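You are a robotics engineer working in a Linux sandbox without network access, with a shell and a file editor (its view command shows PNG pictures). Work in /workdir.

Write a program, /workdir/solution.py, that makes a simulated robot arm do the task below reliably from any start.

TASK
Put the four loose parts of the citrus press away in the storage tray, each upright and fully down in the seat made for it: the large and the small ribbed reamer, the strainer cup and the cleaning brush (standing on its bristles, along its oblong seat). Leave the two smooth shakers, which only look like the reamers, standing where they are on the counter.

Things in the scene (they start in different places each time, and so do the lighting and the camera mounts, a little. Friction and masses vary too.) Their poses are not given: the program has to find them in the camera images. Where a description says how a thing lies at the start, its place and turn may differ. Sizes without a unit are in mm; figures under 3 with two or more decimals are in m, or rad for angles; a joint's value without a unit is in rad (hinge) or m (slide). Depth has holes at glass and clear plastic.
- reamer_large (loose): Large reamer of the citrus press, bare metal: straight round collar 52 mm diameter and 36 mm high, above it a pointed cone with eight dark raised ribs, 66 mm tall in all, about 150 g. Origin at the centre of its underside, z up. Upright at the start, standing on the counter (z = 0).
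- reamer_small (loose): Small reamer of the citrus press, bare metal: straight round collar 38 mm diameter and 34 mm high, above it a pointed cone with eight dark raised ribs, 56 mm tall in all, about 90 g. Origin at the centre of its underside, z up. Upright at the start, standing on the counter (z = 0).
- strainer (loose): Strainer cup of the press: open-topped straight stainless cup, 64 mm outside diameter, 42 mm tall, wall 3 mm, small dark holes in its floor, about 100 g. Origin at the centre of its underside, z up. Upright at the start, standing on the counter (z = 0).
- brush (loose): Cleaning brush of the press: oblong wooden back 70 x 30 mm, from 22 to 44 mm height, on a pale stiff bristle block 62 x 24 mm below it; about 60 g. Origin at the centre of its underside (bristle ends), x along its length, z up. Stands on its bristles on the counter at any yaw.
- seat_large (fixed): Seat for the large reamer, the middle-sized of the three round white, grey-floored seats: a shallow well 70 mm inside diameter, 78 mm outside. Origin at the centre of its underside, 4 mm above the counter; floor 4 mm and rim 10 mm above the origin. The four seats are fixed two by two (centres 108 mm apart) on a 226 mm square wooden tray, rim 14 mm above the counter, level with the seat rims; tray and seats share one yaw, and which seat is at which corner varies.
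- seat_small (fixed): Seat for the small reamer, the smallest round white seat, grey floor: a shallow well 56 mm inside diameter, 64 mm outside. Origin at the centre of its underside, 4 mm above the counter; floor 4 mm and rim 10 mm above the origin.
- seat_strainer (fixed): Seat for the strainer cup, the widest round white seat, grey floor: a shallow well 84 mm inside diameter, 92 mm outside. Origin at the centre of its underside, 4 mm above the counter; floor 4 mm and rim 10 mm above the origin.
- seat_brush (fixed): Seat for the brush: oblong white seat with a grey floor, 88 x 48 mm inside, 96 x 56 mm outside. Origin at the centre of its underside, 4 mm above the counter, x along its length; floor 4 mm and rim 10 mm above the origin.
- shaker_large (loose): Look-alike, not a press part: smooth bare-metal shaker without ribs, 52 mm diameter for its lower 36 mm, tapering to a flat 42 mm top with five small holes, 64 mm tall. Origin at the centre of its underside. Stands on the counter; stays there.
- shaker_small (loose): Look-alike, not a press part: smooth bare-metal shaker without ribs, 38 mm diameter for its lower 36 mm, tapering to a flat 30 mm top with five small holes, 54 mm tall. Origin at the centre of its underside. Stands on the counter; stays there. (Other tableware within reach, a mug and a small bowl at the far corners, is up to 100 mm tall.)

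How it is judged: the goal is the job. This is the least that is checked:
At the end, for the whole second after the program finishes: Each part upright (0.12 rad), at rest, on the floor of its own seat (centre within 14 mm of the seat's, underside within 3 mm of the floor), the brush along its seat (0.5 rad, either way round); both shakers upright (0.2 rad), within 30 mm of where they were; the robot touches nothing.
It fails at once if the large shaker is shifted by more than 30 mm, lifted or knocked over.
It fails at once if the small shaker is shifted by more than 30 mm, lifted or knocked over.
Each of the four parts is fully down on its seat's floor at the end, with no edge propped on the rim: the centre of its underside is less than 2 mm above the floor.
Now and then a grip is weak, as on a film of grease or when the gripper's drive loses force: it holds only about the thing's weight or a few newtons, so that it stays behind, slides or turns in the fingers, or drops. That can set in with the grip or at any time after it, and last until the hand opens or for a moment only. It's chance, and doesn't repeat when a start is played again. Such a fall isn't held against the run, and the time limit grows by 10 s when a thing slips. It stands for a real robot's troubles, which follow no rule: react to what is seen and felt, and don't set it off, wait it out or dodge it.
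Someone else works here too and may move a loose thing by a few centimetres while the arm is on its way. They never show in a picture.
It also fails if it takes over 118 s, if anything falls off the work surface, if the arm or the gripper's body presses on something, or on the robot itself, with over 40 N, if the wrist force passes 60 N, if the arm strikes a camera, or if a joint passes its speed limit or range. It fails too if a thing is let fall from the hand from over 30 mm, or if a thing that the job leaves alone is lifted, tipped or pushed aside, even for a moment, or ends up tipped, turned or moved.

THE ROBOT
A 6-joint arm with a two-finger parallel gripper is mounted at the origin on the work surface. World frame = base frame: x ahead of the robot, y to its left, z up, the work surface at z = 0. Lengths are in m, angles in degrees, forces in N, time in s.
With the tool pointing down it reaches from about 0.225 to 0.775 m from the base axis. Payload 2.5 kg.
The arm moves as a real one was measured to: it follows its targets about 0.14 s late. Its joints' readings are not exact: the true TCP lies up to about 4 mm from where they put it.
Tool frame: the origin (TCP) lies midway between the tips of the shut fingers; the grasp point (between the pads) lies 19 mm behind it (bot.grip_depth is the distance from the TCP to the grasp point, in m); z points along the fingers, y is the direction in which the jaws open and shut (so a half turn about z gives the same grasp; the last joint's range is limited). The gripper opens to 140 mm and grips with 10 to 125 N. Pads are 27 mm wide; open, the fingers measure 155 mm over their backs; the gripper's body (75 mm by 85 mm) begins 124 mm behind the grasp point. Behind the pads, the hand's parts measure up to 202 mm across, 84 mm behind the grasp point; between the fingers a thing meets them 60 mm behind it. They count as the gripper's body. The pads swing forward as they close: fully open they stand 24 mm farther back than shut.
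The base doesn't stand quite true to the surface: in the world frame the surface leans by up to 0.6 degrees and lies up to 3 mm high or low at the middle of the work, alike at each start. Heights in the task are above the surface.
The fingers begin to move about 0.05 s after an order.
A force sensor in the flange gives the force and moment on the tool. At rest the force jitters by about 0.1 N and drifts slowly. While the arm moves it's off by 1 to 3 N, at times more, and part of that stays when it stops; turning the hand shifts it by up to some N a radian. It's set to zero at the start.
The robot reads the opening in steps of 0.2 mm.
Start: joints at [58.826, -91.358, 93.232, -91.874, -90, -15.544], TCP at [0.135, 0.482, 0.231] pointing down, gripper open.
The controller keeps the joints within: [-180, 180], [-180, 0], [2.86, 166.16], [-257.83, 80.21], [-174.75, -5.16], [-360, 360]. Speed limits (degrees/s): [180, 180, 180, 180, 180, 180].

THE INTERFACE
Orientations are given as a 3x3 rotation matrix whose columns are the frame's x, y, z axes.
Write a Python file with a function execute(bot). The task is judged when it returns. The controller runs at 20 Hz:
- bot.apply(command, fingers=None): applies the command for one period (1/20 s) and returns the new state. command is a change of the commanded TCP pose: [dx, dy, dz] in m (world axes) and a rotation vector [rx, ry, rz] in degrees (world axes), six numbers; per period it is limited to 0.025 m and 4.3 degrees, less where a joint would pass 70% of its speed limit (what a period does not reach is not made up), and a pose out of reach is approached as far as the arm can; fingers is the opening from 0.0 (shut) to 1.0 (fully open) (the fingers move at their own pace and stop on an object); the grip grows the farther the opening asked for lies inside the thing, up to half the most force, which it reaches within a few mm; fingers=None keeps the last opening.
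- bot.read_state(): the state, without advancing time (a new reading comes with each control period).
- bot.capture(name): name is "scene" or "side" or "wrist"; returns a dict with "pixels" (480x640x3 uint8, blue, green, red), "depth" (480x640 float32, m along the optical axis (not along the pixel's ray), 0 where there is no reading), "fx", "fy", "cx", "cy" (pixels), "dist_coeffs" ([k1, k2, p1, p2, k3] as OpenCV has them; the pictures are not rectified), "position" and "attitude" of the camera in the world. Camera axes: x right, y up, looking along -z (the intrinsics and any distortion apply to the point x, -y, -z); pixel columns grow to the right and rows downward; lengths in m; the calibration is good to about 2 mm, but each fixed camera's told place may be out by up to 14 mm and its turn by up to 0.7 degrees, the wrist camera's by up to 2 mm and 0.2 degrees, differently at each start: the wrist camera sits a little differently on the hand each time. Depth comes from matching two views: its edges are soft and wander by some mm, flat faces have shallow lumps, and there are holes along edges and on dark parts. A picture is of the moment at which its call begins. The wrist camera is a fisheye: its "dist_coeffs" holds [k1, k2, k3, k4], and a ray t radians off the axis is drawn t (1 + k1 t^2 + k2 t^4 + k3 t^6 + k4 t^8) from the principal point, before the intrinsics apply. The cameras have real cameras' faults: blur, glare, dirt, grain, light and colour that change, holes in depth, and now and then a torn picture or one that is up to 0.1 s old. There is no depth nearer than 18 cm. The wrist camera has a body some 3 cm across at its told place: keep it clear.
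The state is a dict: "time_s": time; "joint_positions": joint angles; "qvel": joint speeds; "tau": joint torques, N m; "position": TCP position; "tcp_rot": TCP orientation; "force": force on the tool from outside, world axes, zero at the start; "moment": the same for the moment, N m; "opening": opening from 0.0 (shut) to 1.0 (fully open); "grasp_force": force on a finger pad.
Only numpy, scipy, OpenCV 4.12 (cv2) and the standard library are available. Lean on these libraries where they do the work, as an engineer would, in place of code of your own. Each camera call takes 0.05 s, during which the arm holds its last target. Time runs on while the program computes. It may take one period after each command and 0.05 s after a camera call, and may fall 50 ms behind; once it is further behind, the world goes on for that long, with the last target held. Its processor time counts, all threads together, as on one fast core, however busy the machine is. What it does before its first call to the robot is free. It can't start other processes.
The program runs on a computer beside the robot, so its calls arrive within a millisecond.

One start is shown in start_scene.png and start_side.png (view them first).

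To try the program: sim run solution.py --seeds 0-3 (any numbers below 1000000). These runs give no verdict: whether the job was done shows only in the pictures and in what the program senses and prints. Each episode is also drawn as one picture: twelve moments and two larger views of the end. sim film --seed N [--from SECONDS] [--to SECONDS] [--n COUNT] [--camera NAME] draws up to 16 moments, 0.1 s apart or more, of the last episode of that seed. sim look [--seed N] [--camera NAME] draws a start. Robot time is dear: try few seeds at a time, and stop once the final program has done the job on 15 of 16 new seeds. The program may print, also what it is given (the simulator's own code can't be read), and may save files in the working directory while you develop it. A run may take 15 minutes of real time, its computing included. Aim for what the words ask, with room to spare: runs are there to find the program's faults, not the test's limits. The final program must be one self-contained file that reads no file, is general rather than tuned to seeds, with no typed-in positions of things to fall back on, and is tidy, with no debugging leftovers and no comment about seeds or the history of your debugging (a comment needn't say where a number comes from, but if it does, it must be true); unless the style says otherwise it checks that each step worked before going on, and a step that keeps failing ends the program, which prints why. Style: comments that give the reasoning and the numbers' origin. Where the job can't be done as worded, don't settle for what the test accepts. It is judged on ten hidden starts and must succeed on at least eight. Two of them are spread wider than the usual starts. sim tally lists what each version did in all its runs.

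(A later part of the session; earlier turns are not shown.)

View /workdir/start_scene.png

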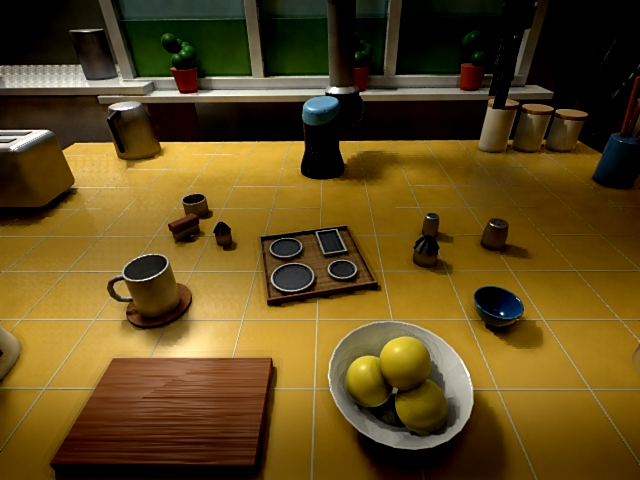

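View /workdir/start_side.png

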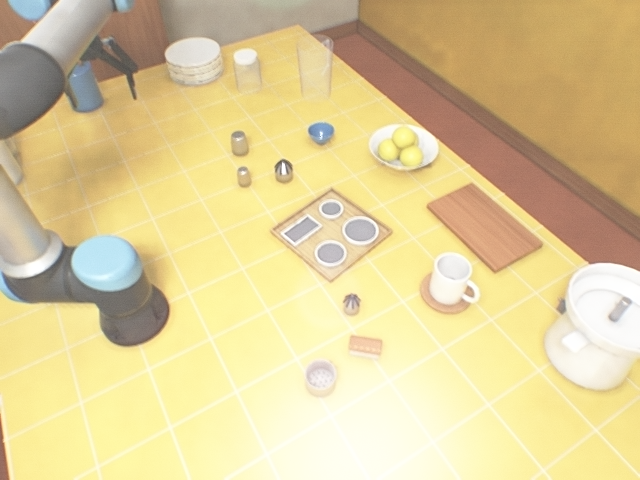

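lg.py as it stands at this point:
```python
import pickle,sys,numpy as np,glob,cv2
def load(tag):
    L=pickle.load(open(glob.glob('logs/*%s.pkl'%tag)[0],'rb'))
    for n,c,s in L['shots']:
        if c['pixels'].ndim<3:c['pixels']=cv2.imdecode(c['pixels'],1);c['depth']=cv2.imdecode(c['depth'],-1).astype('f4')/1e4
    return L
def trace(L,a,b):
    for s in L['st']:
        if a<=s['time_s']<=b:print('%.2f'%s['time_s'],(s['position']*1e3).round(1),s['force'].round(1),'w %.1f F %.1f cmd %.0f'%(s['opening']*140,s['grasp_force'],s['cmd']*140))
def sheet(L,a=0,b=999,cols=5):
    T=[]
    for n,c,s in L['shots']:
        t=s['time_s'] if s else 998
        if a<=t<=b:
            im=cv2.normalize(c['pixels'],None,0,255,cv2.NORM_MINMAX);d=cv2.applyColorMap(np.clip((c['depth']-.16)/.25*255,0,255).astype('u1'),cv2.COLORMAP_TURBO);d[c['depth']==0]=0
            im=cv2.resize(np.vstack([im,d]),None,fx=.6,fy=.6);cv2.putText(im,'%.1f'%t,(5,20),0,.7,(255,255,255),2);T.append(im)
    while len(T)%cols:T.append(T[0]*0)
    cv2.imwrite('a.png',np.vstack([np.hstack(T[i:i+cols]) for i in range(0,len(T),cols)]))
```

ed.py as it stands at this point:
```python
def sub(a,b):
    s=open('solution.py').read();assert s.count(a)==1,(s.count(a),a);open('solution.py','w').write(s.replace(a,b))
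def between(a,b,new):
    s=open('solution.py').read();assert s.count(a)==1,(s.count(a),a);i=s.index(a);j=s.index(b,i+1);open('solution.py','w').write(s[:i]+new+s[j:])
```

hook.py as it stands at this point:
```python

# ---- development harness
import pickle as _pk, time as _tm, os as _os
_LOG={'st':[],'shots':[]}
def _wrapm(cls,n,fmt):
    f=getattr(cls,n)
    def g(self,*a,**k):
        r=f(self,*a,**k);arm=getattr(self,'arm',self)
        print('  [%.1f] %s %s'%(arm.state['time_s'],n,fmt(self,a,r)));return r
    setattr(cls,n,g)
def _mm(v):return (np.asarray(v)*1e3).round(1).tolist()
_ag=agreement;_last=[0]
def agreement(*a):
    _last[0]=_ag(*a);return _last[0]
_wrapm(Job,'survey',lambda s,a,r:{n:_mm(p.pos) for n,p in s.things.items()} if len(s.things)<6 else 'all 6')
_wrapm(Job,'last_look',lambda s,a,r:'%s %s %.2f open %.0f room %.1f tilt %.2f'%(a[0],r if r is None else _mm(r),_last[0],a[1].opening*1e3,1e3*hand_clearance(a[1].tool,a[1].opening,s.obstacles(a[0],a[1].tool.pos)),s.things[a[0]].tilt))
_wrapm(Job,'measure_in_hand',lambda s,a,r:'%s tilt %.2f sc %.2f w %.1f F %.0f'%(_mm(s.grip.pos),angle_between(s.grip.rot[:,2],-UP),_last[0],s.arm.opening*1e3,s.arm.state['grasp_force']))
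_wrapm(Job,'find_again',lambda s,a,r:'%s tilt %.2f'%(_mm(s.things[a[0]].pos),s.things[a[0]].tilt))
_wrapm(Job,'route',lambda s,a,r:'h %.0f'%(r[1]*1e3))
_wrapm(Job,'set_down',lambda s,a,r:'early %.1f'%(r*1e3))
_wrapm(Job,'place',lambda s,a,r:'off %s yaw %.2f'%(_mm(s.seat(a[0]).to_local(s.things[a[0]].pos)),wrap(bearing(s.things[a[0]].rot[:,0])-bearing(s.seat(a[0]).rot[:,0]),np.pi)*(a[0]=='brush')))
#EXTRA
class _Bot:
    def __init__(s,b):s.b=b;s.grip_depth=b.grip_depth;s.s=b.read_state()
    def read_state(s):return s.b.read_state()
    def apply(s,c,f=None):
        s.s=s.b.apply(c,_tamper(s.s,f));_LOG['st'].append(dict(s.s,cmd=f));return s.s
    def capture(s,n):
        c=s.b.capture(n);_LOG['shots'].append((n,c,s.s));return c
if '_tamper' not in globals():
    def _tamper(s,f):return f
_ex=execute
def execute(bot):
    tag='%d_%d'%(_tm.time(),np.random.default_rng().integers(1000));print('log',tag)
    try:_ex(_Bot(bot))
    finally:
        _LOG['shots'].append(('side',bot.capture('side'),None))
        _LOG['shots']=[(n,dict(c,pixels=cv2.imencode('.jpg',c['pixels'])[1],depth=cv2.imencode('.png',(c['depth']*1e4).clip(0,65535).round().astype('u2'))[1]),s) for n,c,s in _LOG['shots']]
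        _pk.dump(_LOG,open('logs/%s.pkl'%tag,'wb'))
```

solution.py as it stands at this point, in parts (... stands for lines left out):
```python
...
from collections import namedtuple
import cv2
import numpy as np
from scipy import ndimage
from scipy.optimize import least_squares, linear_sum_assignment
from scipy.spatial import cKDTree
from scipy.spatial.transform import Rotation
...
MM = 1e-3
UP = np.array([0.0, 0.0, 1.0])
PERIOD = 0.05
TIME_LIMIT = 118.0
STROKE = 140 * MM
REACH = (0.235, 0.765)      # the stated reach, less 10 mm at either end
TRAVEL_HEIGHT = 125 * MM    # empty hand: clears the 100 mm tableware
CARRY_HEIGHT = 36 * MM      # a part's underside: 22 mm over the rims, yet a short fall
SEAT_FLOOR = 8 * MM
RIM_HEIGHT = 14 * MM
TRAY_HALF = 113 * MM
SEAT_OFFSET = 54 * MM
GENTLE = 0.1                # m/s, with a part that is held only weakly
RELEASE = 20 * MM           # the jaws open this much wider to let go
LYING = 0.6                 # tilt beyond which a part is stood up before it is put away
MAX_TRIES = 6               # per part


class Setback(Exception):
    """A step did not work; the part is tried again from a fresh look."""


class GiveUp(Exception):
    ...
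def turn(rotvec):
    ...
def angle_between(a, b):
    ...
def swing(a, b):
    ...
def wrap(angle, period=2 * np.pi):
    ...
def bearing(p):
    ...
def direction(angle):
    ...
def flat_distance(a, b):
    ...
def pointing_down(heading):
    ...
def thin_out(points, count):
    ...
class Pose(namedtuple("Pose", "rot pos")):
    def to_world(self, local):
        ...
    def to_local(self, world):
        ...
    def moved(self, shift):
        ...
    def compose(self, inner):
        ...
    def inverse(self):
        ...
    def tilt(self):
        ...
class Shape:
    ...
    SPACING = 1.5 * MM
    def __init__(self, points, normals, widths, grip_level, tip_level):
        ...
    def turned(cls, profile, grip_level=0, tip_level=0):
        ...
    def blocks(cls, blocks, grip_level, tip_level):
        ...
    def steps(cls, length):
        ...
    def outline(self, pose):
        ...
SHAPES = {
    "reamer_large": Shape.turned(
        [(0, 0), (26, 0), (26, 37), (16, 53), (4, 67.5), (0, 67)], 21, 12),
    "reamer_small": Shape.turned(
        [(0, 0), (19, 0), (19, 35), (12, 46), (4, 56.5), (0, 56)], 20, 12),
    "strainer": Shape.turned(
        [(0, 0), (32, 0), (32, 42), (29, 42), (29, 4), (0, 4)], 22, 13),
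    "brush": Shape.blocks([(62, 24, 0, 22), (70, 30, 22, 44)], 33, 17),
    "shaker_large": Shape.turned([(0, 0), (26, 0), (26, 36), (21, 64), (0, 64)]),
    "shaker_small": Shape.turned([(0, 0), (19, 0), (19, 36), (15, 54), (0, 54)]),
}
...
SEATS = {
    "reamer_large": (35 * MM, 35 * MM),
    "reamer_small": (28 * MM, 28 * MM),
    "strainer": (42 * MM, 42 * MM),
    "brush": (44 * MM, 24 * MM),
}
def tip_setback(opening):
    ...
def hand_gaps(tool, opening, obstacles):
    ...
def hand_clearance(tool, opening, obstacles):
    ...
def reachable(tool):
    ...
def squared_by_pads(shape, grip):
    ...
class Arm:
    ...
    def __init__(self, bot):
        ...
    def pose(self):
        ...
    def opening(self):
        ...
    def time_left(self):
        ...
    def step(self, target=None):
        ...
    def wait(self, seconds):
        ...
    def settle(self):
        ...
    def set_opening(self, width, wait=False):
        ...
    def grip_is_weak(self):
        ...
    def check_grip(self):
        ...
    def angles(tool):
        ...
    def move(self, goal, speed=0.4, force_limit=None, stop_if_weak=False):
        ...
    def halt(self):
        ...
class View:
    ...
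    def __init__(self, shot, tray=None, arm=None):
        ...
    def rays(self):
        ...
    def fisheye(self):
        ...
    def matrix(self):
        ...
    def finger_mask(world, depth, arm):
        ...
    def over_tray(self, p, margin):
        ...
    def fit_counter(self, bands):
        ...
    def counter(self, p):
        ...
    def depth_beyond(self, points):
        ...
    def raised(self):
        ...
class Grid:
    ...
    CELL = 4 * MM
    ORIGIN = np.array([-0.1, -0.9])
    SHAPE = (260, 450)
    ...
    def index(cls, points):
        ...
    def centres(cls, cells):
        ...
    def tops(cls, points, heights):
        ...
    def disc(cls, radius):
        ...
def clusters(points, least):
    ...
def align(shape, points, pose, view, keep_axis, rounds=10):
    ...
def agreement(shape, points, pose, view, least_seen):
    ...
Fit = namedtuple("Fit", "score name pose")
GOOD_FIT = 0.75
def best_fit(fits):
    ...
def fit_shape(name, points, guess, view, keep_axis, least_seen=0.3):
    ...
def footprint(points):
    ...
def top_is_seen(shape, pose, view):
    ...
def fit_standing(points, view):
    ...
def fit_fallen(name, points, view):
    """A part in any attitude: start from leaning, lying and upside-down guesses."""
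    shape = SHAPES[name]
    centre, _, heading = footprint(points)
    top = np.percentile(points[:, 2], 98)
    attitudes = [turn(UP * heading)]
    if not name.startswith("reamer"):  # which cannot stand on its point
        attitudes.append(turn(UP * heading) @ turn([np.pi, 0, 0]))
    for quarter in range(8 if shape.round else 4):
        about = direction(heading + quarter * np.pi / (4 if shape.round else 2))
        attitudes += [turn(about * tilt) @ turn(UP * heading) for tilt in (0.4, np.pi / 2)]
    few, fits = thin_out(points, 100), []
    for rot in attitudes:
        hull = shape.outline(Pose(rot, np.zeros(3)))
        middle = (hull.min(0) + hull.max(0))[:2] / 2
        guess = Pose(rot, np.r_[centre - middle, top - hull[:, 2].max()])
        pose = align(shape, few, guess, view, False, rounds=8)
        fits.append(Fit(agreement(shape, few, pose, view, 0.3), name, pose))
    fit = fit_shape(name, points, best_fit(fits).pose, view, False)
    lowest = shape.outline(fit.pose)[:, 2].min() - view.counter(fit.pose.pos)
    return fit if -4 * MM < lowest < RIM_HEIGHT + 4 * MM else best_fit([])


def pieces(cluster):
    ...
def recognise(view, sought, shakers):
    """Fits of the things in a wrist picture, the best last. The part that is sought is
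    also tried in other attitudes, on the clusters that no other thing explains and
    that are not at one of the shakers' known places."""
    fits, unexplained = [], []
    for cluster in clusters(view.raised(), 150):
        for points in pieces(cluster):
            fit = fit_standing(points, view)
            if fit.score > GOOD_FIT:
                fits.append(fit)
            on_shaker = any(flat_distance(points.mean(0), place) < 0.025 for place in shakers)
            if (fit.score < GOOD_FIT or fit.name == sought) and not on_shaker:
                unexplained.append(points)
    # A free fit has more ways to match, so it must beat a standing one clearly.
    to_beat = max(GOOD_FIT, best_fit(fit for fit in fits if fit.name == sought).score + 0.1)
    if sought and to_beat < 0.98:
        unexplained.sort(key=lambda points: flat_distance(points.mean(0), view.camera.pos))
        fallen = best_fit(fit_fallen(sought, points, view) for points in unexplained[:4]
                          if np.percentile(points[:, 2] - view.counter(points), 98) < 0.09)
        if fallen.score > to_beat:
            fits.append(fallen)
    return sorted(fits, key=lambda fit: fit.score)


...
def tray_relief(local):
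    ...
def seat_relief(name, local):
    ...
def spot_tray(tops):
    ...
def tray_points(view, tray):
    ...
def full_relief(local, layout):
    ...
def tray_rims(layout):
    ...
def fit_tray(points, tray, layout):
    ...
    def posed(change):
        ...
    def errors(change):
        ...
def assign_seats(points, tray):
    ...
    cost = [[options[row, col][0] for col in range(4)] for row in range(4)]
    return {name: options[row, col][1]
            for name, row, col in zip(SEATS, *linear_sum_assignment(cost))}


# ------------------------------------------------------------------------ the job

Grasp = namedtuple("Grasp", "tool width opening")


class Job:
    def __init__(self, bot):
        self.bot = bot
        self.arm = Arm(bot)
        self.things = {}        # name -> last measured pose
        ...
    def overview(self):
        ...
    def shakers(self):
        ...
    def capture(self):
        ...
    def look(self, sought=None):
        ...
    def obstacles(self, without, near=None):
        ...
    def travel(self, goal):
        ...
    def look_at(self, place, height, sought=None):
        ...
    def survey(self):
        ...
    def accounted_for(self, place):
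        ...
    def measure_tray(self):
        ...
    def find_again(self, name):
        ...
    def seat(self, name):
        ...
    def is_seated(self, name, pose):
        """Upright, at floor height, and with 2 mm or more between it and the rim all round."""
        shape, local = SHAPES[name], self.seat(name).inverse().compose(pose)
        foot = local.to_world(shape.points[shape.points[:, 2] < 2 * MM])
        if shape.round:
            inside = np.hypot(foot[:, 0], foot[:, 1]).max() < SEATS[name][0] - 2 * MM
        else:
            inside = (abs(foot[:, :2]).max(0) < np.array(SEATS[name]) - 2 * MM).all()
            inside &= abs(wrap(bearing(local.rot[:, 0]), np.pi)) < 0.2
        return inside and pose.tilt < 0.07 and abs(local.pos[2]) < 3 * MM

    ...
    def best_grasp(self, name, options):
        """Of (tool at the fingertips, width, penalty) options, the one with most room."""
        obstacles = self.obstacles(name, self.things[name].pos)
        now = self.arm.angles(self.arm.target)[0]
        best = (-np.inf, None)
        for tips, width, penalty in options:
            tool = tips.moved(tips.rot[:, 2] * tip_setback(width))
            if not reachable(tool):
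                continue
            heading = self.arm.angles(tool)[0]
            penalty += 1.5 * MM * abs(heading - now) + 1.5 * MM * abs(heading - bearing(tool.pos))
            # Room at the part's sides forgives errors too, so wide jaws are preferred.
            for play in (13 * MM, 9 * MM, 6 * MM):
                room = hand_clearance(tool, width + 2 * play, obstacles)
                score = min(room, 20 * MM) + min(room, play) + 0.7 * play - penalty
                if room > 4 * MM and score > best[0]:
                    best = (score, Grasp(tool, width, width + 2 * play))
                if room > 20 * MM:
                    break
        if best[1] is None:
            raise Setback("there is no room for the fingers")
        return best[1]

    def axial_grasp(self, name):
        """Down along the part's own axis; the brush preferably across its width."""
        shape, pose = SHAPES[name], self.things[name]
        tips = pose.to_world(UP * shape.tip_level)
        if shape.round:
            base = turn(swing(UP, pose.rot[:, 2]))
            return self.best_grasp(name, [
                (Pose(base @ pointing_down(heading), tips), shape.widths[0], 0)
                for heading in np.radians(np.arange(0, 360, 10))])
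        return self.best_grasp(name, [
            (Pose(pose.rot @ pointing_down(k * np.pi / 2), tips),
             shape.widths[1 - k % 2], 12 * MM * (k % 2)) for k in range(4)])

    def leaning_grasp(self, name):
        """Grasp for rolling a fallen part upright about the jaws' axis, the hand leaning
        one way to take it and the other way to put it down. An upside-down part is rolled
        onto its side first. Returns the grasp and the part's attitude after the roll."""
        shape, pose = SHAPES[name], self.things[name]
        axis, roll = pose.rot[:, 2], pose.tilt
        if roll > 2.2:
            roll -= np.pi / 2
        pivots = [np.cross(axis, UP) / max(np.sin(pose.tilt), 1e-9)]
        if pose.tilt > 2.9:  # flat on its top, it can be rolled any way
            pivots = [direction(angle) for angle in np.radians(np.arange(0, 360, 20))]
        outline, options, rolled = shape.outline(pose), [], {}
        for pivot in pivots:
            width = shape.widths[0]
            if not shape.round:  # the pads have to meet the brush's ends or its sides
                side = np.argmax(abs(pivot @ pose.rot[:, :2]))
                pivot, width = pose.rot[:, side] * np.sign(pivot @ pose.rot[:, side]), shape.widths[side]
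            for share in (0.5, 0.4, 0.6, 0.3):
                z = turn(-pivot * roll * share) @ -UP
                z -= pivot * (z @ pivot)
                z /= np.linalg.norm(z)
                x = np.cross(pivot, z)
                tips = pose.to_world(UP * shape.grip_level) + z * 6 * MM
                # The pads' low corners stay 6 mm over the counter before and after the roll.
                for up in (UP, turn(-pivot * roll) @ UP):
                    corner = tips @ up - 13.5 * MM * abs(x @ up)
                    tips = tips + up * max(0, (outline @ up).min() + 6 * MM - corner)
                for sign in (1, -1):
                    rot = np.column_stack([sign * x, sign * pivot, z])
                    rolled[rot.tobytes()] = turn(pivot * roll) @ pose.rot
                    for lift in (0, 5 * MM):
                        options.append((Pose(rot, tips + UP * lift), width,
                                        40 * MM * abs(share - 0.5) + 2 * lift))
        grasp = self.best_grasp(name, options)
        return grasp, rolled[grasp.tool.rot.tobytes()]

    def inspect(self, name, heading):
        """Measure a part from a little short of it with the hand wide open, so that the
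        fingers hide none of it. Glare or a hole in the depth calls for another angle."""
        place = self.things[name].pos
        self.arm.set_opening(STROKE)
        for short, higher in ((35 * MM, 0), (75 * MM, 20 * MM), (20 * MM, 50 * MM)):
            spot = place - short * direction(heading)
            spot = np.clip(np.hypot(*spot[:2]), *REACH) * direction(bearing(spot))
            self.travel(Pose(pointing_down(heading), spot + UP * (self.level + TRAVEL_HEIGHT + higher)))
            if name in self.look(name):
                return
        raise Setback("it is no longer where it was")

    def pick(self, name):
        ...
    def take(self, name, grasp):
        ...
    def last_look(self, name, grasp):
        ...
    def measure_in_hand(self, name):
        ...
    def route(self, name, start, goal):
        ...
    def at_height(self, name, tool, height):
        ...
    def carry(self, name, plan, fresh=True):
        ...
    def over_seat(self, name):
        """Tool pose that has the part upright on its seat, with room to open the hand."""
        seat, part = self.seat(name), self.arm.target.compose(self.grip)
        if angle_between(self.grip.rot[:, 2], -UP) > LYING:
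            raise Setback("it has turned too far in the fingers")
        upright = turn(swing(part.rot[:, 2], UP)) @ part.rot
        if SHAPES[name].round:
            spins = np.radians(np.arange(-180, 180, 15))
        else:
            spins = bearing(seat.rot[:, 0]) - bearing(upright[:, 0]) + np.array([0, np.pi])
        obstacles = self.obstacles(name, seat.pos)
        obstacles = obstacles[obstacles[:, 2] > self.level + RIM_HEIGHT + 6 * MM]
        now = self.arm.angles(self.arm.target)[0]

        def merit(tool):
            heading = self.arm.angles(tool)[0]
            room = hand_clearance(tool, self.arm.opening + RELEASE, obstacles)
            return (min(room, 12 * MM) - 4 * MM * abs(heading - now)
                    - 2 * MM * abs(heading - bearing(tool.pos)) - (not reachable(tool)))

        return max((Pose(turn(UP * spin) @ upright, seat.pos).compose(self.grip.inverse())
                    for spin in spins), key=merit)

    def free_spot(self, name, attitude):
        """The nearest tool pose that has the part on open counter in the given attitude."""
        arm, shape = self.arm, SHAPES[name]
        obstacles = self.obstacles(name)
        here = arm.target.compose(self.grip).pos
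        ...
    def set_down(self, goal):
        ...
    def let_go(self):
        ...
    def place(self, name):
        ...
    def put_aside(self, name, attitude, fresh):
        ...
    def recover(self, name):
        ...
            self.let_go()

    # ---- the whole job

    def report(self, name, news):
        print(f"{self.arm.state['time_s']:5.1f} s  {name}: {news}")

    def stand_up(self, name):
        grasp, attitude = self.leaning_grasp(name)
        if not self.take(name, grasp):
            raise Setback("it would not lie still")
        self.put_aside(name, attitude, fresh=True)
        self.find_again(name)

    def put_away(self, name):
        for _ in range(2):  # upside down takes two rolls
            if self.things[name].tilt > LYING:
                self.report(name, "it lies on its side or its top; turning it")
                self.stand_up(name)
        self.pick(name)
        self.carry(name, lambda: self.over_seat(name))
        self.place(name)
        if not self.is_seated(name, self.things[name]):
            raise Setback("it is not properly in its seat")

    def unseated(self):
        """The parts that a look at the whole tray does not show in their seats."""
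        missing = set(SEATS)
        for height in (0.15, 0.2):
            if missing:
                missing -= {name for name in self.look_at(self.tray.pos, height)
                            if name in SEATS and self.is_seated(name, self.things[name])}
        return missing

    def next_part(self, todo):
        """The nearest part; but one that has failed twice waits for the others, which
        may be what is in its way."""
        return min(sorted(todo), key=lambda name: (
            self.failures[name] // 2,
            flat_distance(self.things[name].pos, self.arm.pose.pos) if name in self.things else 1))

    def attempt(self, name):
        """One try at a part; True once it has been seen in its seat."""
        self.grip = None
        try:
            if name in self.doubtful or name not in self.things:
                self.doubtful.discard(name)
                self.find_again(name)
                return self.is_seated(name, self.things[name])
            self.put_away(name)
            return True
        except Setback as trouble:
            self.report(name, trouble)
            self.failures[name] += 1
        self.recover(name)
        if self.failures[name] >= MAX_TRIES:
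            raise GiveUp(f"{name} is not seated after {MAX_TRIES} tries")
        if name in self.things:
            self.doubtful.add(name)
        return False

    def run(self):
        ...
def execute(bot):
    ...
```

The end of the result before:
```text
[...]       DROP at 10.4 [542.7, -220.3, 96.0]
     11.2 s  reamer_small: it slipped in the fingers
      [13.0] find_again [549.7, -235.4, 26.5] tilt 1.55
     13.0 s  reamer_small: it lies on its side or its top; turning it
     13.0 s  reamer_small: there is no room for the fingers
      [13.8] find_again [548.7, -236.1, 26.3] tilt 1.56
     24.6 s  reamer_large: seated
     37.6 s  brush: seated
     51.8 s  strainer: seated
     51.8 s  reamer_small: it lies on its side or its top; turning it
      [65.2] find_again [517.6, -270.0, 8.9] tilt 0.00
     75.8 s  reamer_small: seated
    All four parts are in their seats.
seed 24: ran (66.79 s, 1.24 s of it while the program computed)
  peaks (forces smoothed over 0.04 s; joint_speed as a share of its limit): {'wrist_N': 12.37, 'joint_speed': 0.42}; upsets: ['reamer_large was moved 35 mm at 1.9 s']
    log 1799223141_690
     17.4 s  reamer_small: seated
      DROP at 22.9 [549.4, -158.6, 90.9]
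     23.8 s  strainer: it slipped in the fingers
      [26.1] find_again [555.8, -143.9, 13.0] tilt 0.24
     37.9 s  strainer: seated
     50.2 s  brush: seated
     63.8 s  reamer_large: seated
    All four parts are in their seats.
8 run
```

```bash
cd /workdir; awk '/^seed 21:/,/^seed 22:/' out.txt; ls logs; python3 -c "
from lg import *
T=[]
for tag,ts in (('_54',(37.6,52,54.1)),('_43',(27.1,33.1,78.8,89.2)),('_339',(13,)),('_76',(30.4,))):
    L=load(tag)
    for t in ts:
        n,c,s=min([x for x in L['shots'] if x[0]=='wrist'],key=lambda x:abs(x[2]['time_s']-t+.15));im=cv2.normalize(c['pixels'],None,0,255,cv2.NORM_MINMAX);cv2.putText(im,tag+' %.1f'%t,(5,20),0,.7,(255,255,255),2);T.append(im)
cv2.imwrite('a.png',np.vstack([np.hstack(T[i:i+3]) for i in (0,3,6)]))"; sim film --seed 21 --from 14 --to 43.1 --n 12 --camera wrist
```

View /workdir/a.png

```text
seed 21: stopped at 43.10 s: the force at the wrist passed 60 N (43.1 s, 0.53 s of it while the program computed)
  peaks (forces smoothed over 0.04 s; joint_speed as a share of its limit): {'wrist_N': 64.57, 'joint_speed': 0.44}
  printed:
    log 1799223090_62
      [5.8] survey all 6
      [8.1] last_look strainer [-0.3, -0.0, -0.0] 1.00 open 90 room 75.9 tilt 0.00
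      [9.5] route h 75
      [10.6] measure_in_hand [-0.2, 1.2, 10.9] tilt 0.00 sc 1.00 w 61.7 F 63
      DROP at 11.8 [457.6, -40.1, 92.6]
     12.7 s  strainer: it slipped in the fingers
      [14.6] find_again [446.1, -4.6, 20.1] tilt 0.00
      [16.5] last_look strainer [0.2, -0.4, -0.1] 0.97 open 90 room 48.7 tilt 0.00
      [18.0] route h 75
     19.1 s  strainer: the grip is weak; it is put back to be gripped anew
      [20.9] find_again [445.4, -5.5, 20.1] tilt 0.00
      [23.4] last_look brush [1.0, 1.1, -0.1] 0.98 open 56 room 23.0 tilt 0.00
      [24.9] route h 75
      [25.9] measure_in_hand [0.2, 2.0, 16.8] tilt 0.00 sc 1.00 w 27.5 F 62
      [28.0] measure_in_hand [0.3, 1.8, 16.8] tilt 0.00 sc 0.98 w 27.5 F 62
      [30.4] set_down early 6.3
      [31.1] measure_in_hand [0.8, 1.8, 16.8] tilt 0.00 sc 0.79 w 27.5 F 62
      [31.9] set_down early 22.1
      [33.3] place off [11.6, -0.8, -0.2] yaw 0.00
     33.3 s  brush: it is not properly in its seat
      [34.3] find_again [414.7, 26.8, 14.1] tilt 0.00
     34.3 s  brush: seated
      [36.9] last_look reamer_large [-0.1, -0.3, -0.2] 0.97 open 78 room 59.2 tilt 0.00
      [38.4] route h 75
      [39.4] measure_in_hand [-0.6, 0.9, 10.1] tilt 0.00 sc 0.98 w 48.4 F 63
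      [42.3] measure_in_hand [-0.6, 0.7, 9.6] tilt 0.00 sc 0.98 w 48.4 F 63
seed 22: ran (52.28 s, 0.88 s of it while the program computed)
1799222990_139.pkl
1799222990_43.pkl
1799222990_54.pkl
1799222990_76.pkl
1799223100_817.pkl
1799223114_339.pkl
1799223141_690.pkl
picture: /workdir/pics/part_0_21.png
```

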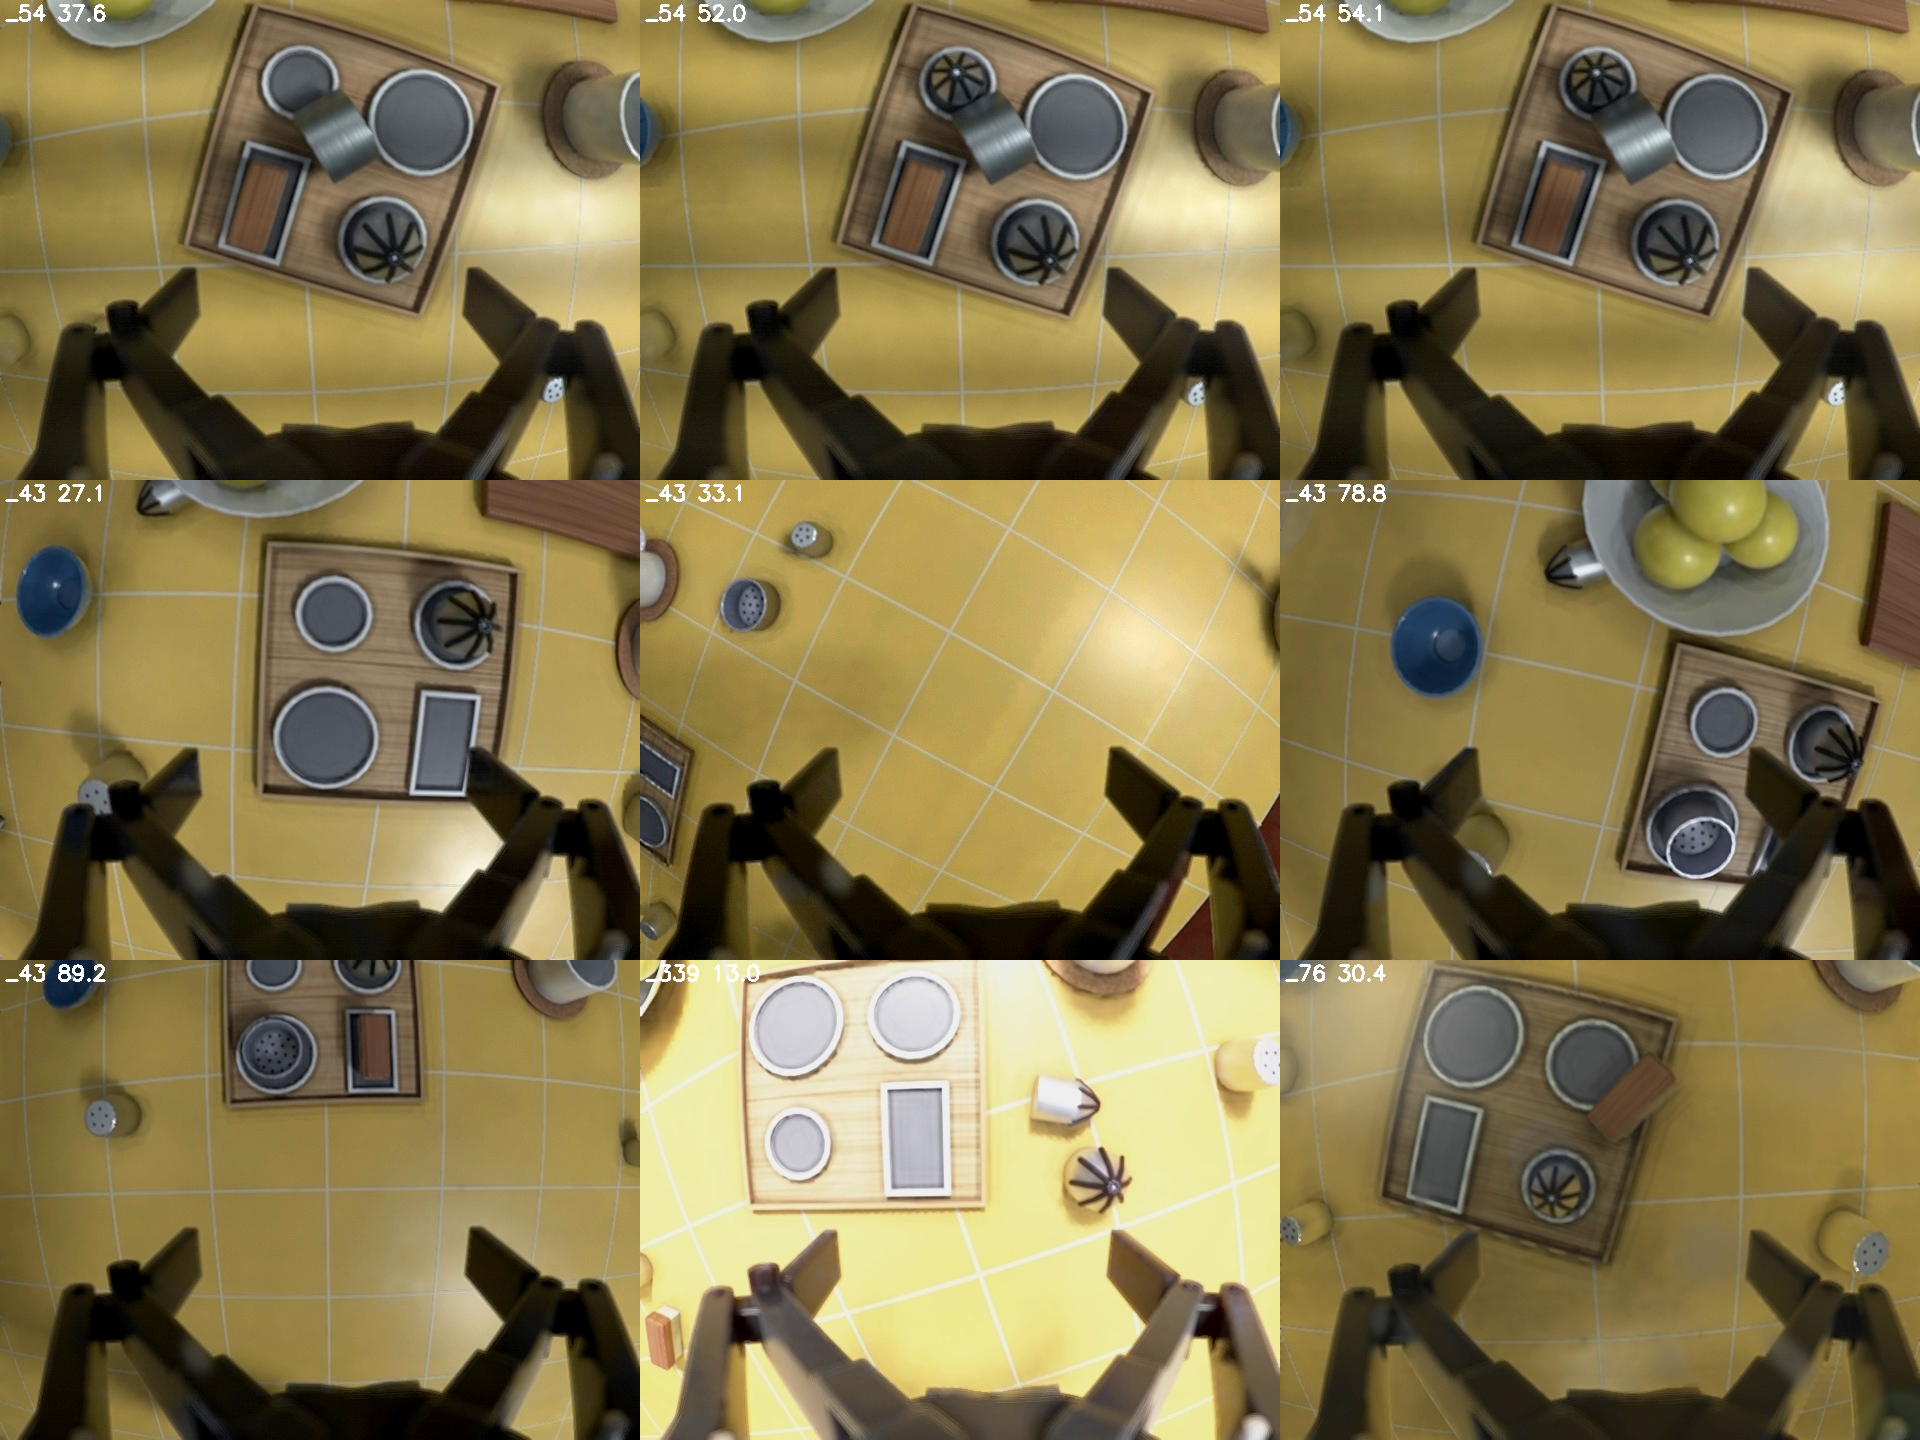

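```bash
cd /workdir; cat > e6.py <<'E'
from ed import *
sub('''    lowest = shape.outline(fit.pose)[:, 2].min() - view.counter(fit.pose.pos)
    return fit if -4 * MM < lowest < RIM_HEIGHT + 4 * MM else best_fit([])
''','''    # A patch of the mug can match too, but not so that it rests on something, shows
    # half its faces and explains most of the cluster.
    lowest = shape.outline(fit.pose)[:, 2].min() - view.counter(fit.pose.pos)
    resting = -4 * MM < lowest < 4 * MM + RIM_HEIGHT * view.over_tray(fit.pose.pos, 0.05)
    explained = (shape.tree.query(fit.pose.to_local(points))[0] < 3 * MM).mean()
    return fit if resting and explained > 0.7 else best_fit([])
''')
sub("best_fit(fits).pose, view, False)","best_fit(fits).pose, view, False, least_seen=0.5)")
sub("to_beat = max(GOOD_FIT,","to_beat = max(0.82,")
sub('''        return inside and pose.tilt < 0.07 and abs(local.pos[2]) < 3 * MM
''','''        return (inside and pose.tilt < 0.07 and abs(local.pos[2]) < 3 * MM
                and np.hypot(*local.pos[:2]) < 8 * MM)

    def is_blocked(self, name):
        """Whether another part, one that dropped, lies in the way at this part's seat."""
        seat, reach = self.seat(name).pos, SHAPES[name].radius + 12 * MM
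        return any(flat_distance(SHAPES[other].outline(pose), seat).min() < reach
                   for other, pose in self.things.items() if other != name)
''')
sub('''"""Upright, at floor height, and with 2 mm or more between it and the rim all round."""''','''"""Upright, at floor height, near the middle, and 2 mm or more from the rim."""''')
between("    def leaning_grasp","    def inspect(self",'''    def fallen_grasp(self, name):
        """Grasp for a fallen part, and the attitude in which to put it down.

        It is rolled upright about the jaws' axis, the hand leaning one way to take it and
        the other way to put it down; from upside down, onto its side first. Where reach
        or room allow no lean, it is taken from above and laid across the arm's line.
        """
        shape, pose = SHAPES[name], self.things[name]
        axis = pose.rot[:, 2]
        full_roll = pose.tilt - np.pi / 2 * (pose.tilt > 2.2)
        across = turn(UP * wrap(bearing(pose.pos) + np.pi / 2 - bearing(axis), np.pi))
        pivots = [np.cross(axis, UP) / max(np.sin(pose.tilt), 1e-9)]
        if pose.tilt > 2.9:  # flat on its top, it can be rolled any way
            pivots = [direction(angle) for angle in np.radians(np.arange(0, 360, 20))]
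        outline, options = shape.outline(pose), []
        for pivot in pivots:
            side = 0
            if not shape.round:  # the pads have to meet the brush's ends or its sides
                side = np.argmax(abs(pivot @ pose.rot[:, :2]))
                pivot = pose.rot[:, side] * np.sign(pivot @ pose.rot[:, side])
            for share, penalty in ((0.5, 0), (0.4, 4), (0.6, 4), (0.3, 8), (0, 60)):
                roll = turn(pivot * full_roll) if share else across
                z = turn(-pivot * full_roll * share) @ -UP
                z -= pivot * (z @ pivot)
                z /= np.linalg.norm(z)
                x = np.cross(pivot, z)
                tips = pose.to_world(UP * shape.grip_level) + z * 6 * MM
                # The pads' low corners stay 6 mm over the counter before and after the roll.
                for up in (UP, UP @ roll):
                    corner = tips @ up - 13.5 * MM * abs(x @ up)
                    tips = tips + up * max(0, (outline @ up).min() + 6 * MM - corner)
                options += [Option(Pose(np.column_stack([sign * x, sign * pivot, z]), tips + UP * lift),
                                   shape.widths[side], penalty * MM + 2 * lift, roll @ pose.rot)
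                            for sign in (1, -1) for lift in (0, 5 * MM)]
        return self.best_grasp(name, options)

''')
sub('''Grasp = namedtuple("Grasp", "tool width opening")
''','''# An Option places the fingertips; its penalty is in m of room it would have to gain.
Option = namedtuple("Option", "tips width penalty attitude", defaults=[0, None])
Grasp = namedtuple("Grasp", "tool width opening attitude")
''')
sub('''"""Of (tool at the fingertips, width, penalty) options, the one with most room."""''','''"""The option with the most room for the hand and the least turning."""''')
sub("for tips, width, penalty in options","for tips, width, penalty, attitude in options")
sub("width + 2 * play))\n                if room","width + 2 * play, attitude))\n                if room")
sub("(Pose(base @ pointing_down(heading), tips), shape.widths[0], 0)","Option(Pose(base @ pointing_down(heading), tips), shape.widths[0])")
sub('''            (Pose(pose.rot @ pointing_down(k * np.pi / 2), tips),
             shape''','''            Option(Pose(pose.rot @ pointing_down(k * np.pi / 2), tips),
                   shape''')
sub('''        """Grasp for a fallen part, and the attitude in which to put it down.''','''        """Grasp for a fallen part, with the attitude in which to put it down.''')
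between("    def stand_up","    def unseated",'''    def tell_ends_apart(self, name):
        """From above, a lying cup's ends look alike: look at one from 200 mm aside."""
        pose = self.things[name]
        along = direction(bearing(pose.rot[:, 2]))
        heading = bearing(pose.pos) + wrap(bearing(along) + np.pi / 2 - bearing(pose.pos), np.pi)
        spots = [pose.pos + side * along - 0.06 * direction(heading) for side in (-0.2, 0.2)]
        spot = min(spots, key=lambda spot: abs(np.hypot(*spot[:2]) - np.mean(REACH)))
        spot[2] = self.level + TRAVEL_HEIGHT
        self.travel(Pose(pointing_down(heading), spot))
        self.look(name)

    def stand_up(self, name):
        """One step towards getting a fallen part back on its feet."""
        self.report(name, "it lies on its side or its top; turning it")
        if name == "strainer" and self.things[name].tilt < 2.2:
            self.tell_ends_apart(name)
        grasp = self.fallen_grasp(name)
        if not self.take(name, grasp):
            raise Setback("it would not lie still")
        self.put_aside(name, grasp.attitude, fresh=True)

    def put_away(self, name):
        for _ in range(4):
            if self.things[name].tilt > LYING:
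                self.inspect(name, bearing(self.things[name].pos))
            if self.things[name].tilt > LYING:
                self.stand_up(name)
        if self.is_blocked(name):
            raise Setback("another part is in the way at its seat")
        self.pick(name)
        self.carry(name, lambda: self.over_seat(name))
        self.place(name)
        if not self.is_seated(name, self.things[name]):
            raise Setback("it is not properly in its seat")

''')
between("    def next_part","    def attempt",'''    def next_part(self, todo):
        """A part that has dropped onto the tray, else the nearest. One that keeps failing
        waits for the others, which may be what is in its way."""
        def rank(name):
            place = self.things[name].pos if name in self.things else np.full(3, 9.0)
            return (self.is_blocked(name), self.failures[name] // 3,
                    not self.view.over_tray(place, 0.02), flat_distance(place, self.arm.pose.pos))

        return min(sorted(todo), key=rank)

''')
sub('''        return max((Pose(turn(UP * spin) @ upright, seat.pos).compose(self.grip.inverse())
                    for spin in spins), key=merit)
''','''        tool = max((Pose(turn(UP * spin) @ upright, seat.pos).compose(self.grip.inverse())
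                    for spin in spins), key=merit)
        if hand_clearance(tool, self.arm.opening + RELEASE, obstacles) == 0:
            raise Setback("there is no room for the hand at its seat")
        return tool
''')
sub("MAX_TRIES = 6 ","MAX_TRIES = 7 ")
sub('''        if self.is_blocked(name):
            raise Setback("another part is in the way at its seat")
        self.pick(name)
''','''        self.pick(name)
''')
sub('''        seat, part = self.seat(name), self.arm.target.compose(self.grip)
''','''        seat, part = self.seat(name), self.arm.target.compose(self.grip)
        if self.is_blocked(name):  # being put aside at least frees the place it came from
            raise Setback("another part is in the way at its seat")
''')
E
python3 e6.py; sed -i "s/_ag=agreement/_ag=agreement/" hook.py; rm logs/*
cat solution.py hook.py drop.py > dev.py; sim run dev.py --seeds 19,21,25,26 > out.txt 2>&1; grep -vE "last_look|measure_in|route|set_down|drawn|printed|place off|survey all" out.txt
(cat solution.py hook.py lay.py; echo "NAMES=['strainer']") > dev.py; sim run dev.py --seeds 27-28 > out2.txt 2>&1; grep -vE "measure_in|route|set_down|drawn|printed|place off|survey all" out2.txt
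```

```text
seed 19: ran (83.86 s, 1.41 s of it while the program computed)
  peaks (forces smoothed over 0.04 s; joint_speed as a share of its limit): {'wrist_N': 11.83, 'joint_speed': 0.56}
    log 1799223329_647
     15.6 s  reamer_large: seated
     21.3 s  brush: it slipped in the fingers
      [23.4] find_again [561.3, -308.0, 7.1] tilt 0.00
      DROP at 29.2 [604.8, -209.6, 99.5]
     30.0 s  brush: it slipped in the fingers
      [32.0] find_again [601.3, -188.0, 21.8] tilt 1.58
     32.7 s  brush: it lies on its side or its top; turning it
     56.6 s  brush: seated
     69.2 s  strainer: seated
     81.2 s  reamer_small: seated
    All four parts are in their seats.
seed 21: ran (105.98 s, 1.48 s of it while the program computed)
  peaks (forces smoothed over 0.04 s; joint_speed as a share of its limit): {'wrist_N': 18.56, 'joint_speed': 0.54}
    log 1799223330_257
     10.7 s  strainer: the grip is weak; it is put back to be gripped anew
      [12.6] find_again [454.5, -233.4, 7.1] tilt 0.00
     24.6 s  strainer: seated
     37.0 s  reamer_large: seated
      DROP at 43.1 [488.2, -72.0, 99.3]
     44.0 s  brush: it slipped in the fingers
      [45.6] find_again [457.2, -48.9, 26.5] tilt 1.03
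     46.5 s  brush: it lies on its side or its top; turning it
     58.4 s  brush: it lies on its side or its top; turning it
     81.9 s  brush: seated
     87.8 s  reamer_small: the grip is weak; it is put back to be gripped anew
      [90.8] find_again [504.7, 496.5, 5.7] tilt 0.00
    103.1 s  reamer_small: seated
    All four parts are in their seats.
seed 25: ran (92.9 s, 1.25 s of it while the program computed)
  peaks (forces smoothed over 0.04 s; joint_speed as a share of its limit): {'wrist_N': 11.39, 'joint_speed': 0.53}
    log 1799223330_955
     16.6 s  reamer_small: seated
      DROP at 22.6 [555.6, 72.5, 96.0]
     23.4 s  brush: it slipped in the fingers
      [25.1] find_again [541.6, 33.0, 24.0] tilt 1.29
     25.8 s  brush: it lies on its side or its top; turning it
     48.6 s  brush: seated
     54.1 s  strainer: the grip is weak; it is put back to be gripped anew
      [56.5] find_again [425.3, 383.9, 3.6] tilt 0.00
     69.2 s  strainer: seated
     75.3 s  reamer_large: the grip is weak; it is put back to be gripped anew
      [77.7] find_again [463.9, -483.5, 7.7] tilt 0.00
     90.0 s  reamer_large: seated
    All four parts are in their seats.
seed 26: ran (78.08 s, 0.92 s of it while the program computed)
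  peaks (forces smoothed over 0.04 s; joint_speed as a share of its limit): {'wrist_N': 14.4, 'joint_speed': 0.49}
    log 1799223330_215
     17.3 s  reamer_small: seated
      DROP at 23.4 [495.7, 204.1, 97.6]
     24.3 s  brush: it slipped in the fingers
      [25.9] find_again [434.9, 224.5, 20.7] tilt 1.57
     26.8 s  brush: it lies on its side or its top; turning it
     49.5 s  brush: seated
     61.5 s  reamer_large: seated
     75.1 s  strainer: seated
    All four parts are in their seats.
4 run
seed 27: stopped at 7.53 s: the program stopped with an error, or used up its computing time (7.53 s, 0.48 s of it while the program computed)
  peaks (forces smoothed over 0.04 s; joint_speed as a share of its limit): {'wrist_N': 2.05, 'joint_speed': 0.28}; upsets: ['reamer_large was moved 32 mm at 4.9 s']
    Traceback (most recent call last):
      File "/workdir/dev.py", line 1407, in execute
        try:_ex(_Bot(bot))
            ~~~^^^^^^^^^^^
      File "/workdir/dev.py", line 1369, in execute
        Job(bot).run()
        ~~~~~~~~~~~~^^
      File "/workdir/dev.py", line 1352, in run
        self.survey()
        ~~~~~~~~~~~^^
      File "/workdir/dev.py", line 1425, in _survey
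        g=self.best_grasp(name,opts);assert self.take(name,g)
      File "/workdir/dev.py", line 935, in best_grasp
        for tips, width, penalty, attitude in options:
            ^^^^^^^^^^^^^^^^^^^^^^^^^^^^^^
    ValueError: not enough values to unpack (expected 4, got 3)
    log 1799223485_430
seed 28: stopped at 5.60 s: the program stopped with an error, or used up its computing time (5.6 s, 0.3 s of it while the program computed)
  peaks (forces smoothed over 0.04 s; joint_speed as a share of its limit): {'wrist_N': 2.04, 'joint_speed': 0.28}
    Traceback (most recent call last):
      File "/workdir/dev.py", line 1407, in execute
        try:_ex(_Bot(bot))
            ~~~^^^^^^^^^^^
      File "/workdir/dev.py", line 1369, in execute
        Job(bot).run()
        ~~~~~~~~~~~~^^
      File "/workdir/dev.py", line 1352, in run
        self.survey()
        ~~~~~~~~~~~^^
      File "/workdir/dev.py", line 1425, in _survey
        g=self.best_grasp(name,opts);assert self.take(name,g)
      File "/workdir/dev.py", line 935, in best_grasp
        for tips, width, penalty, attitude in options:
            ^^^^^^^^^^^^^^^^^^^^^^^^^^^^^^
    ValueError: not enough values to unpack (expected 4, got 3)
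    log 1799223485_810
2 run
```

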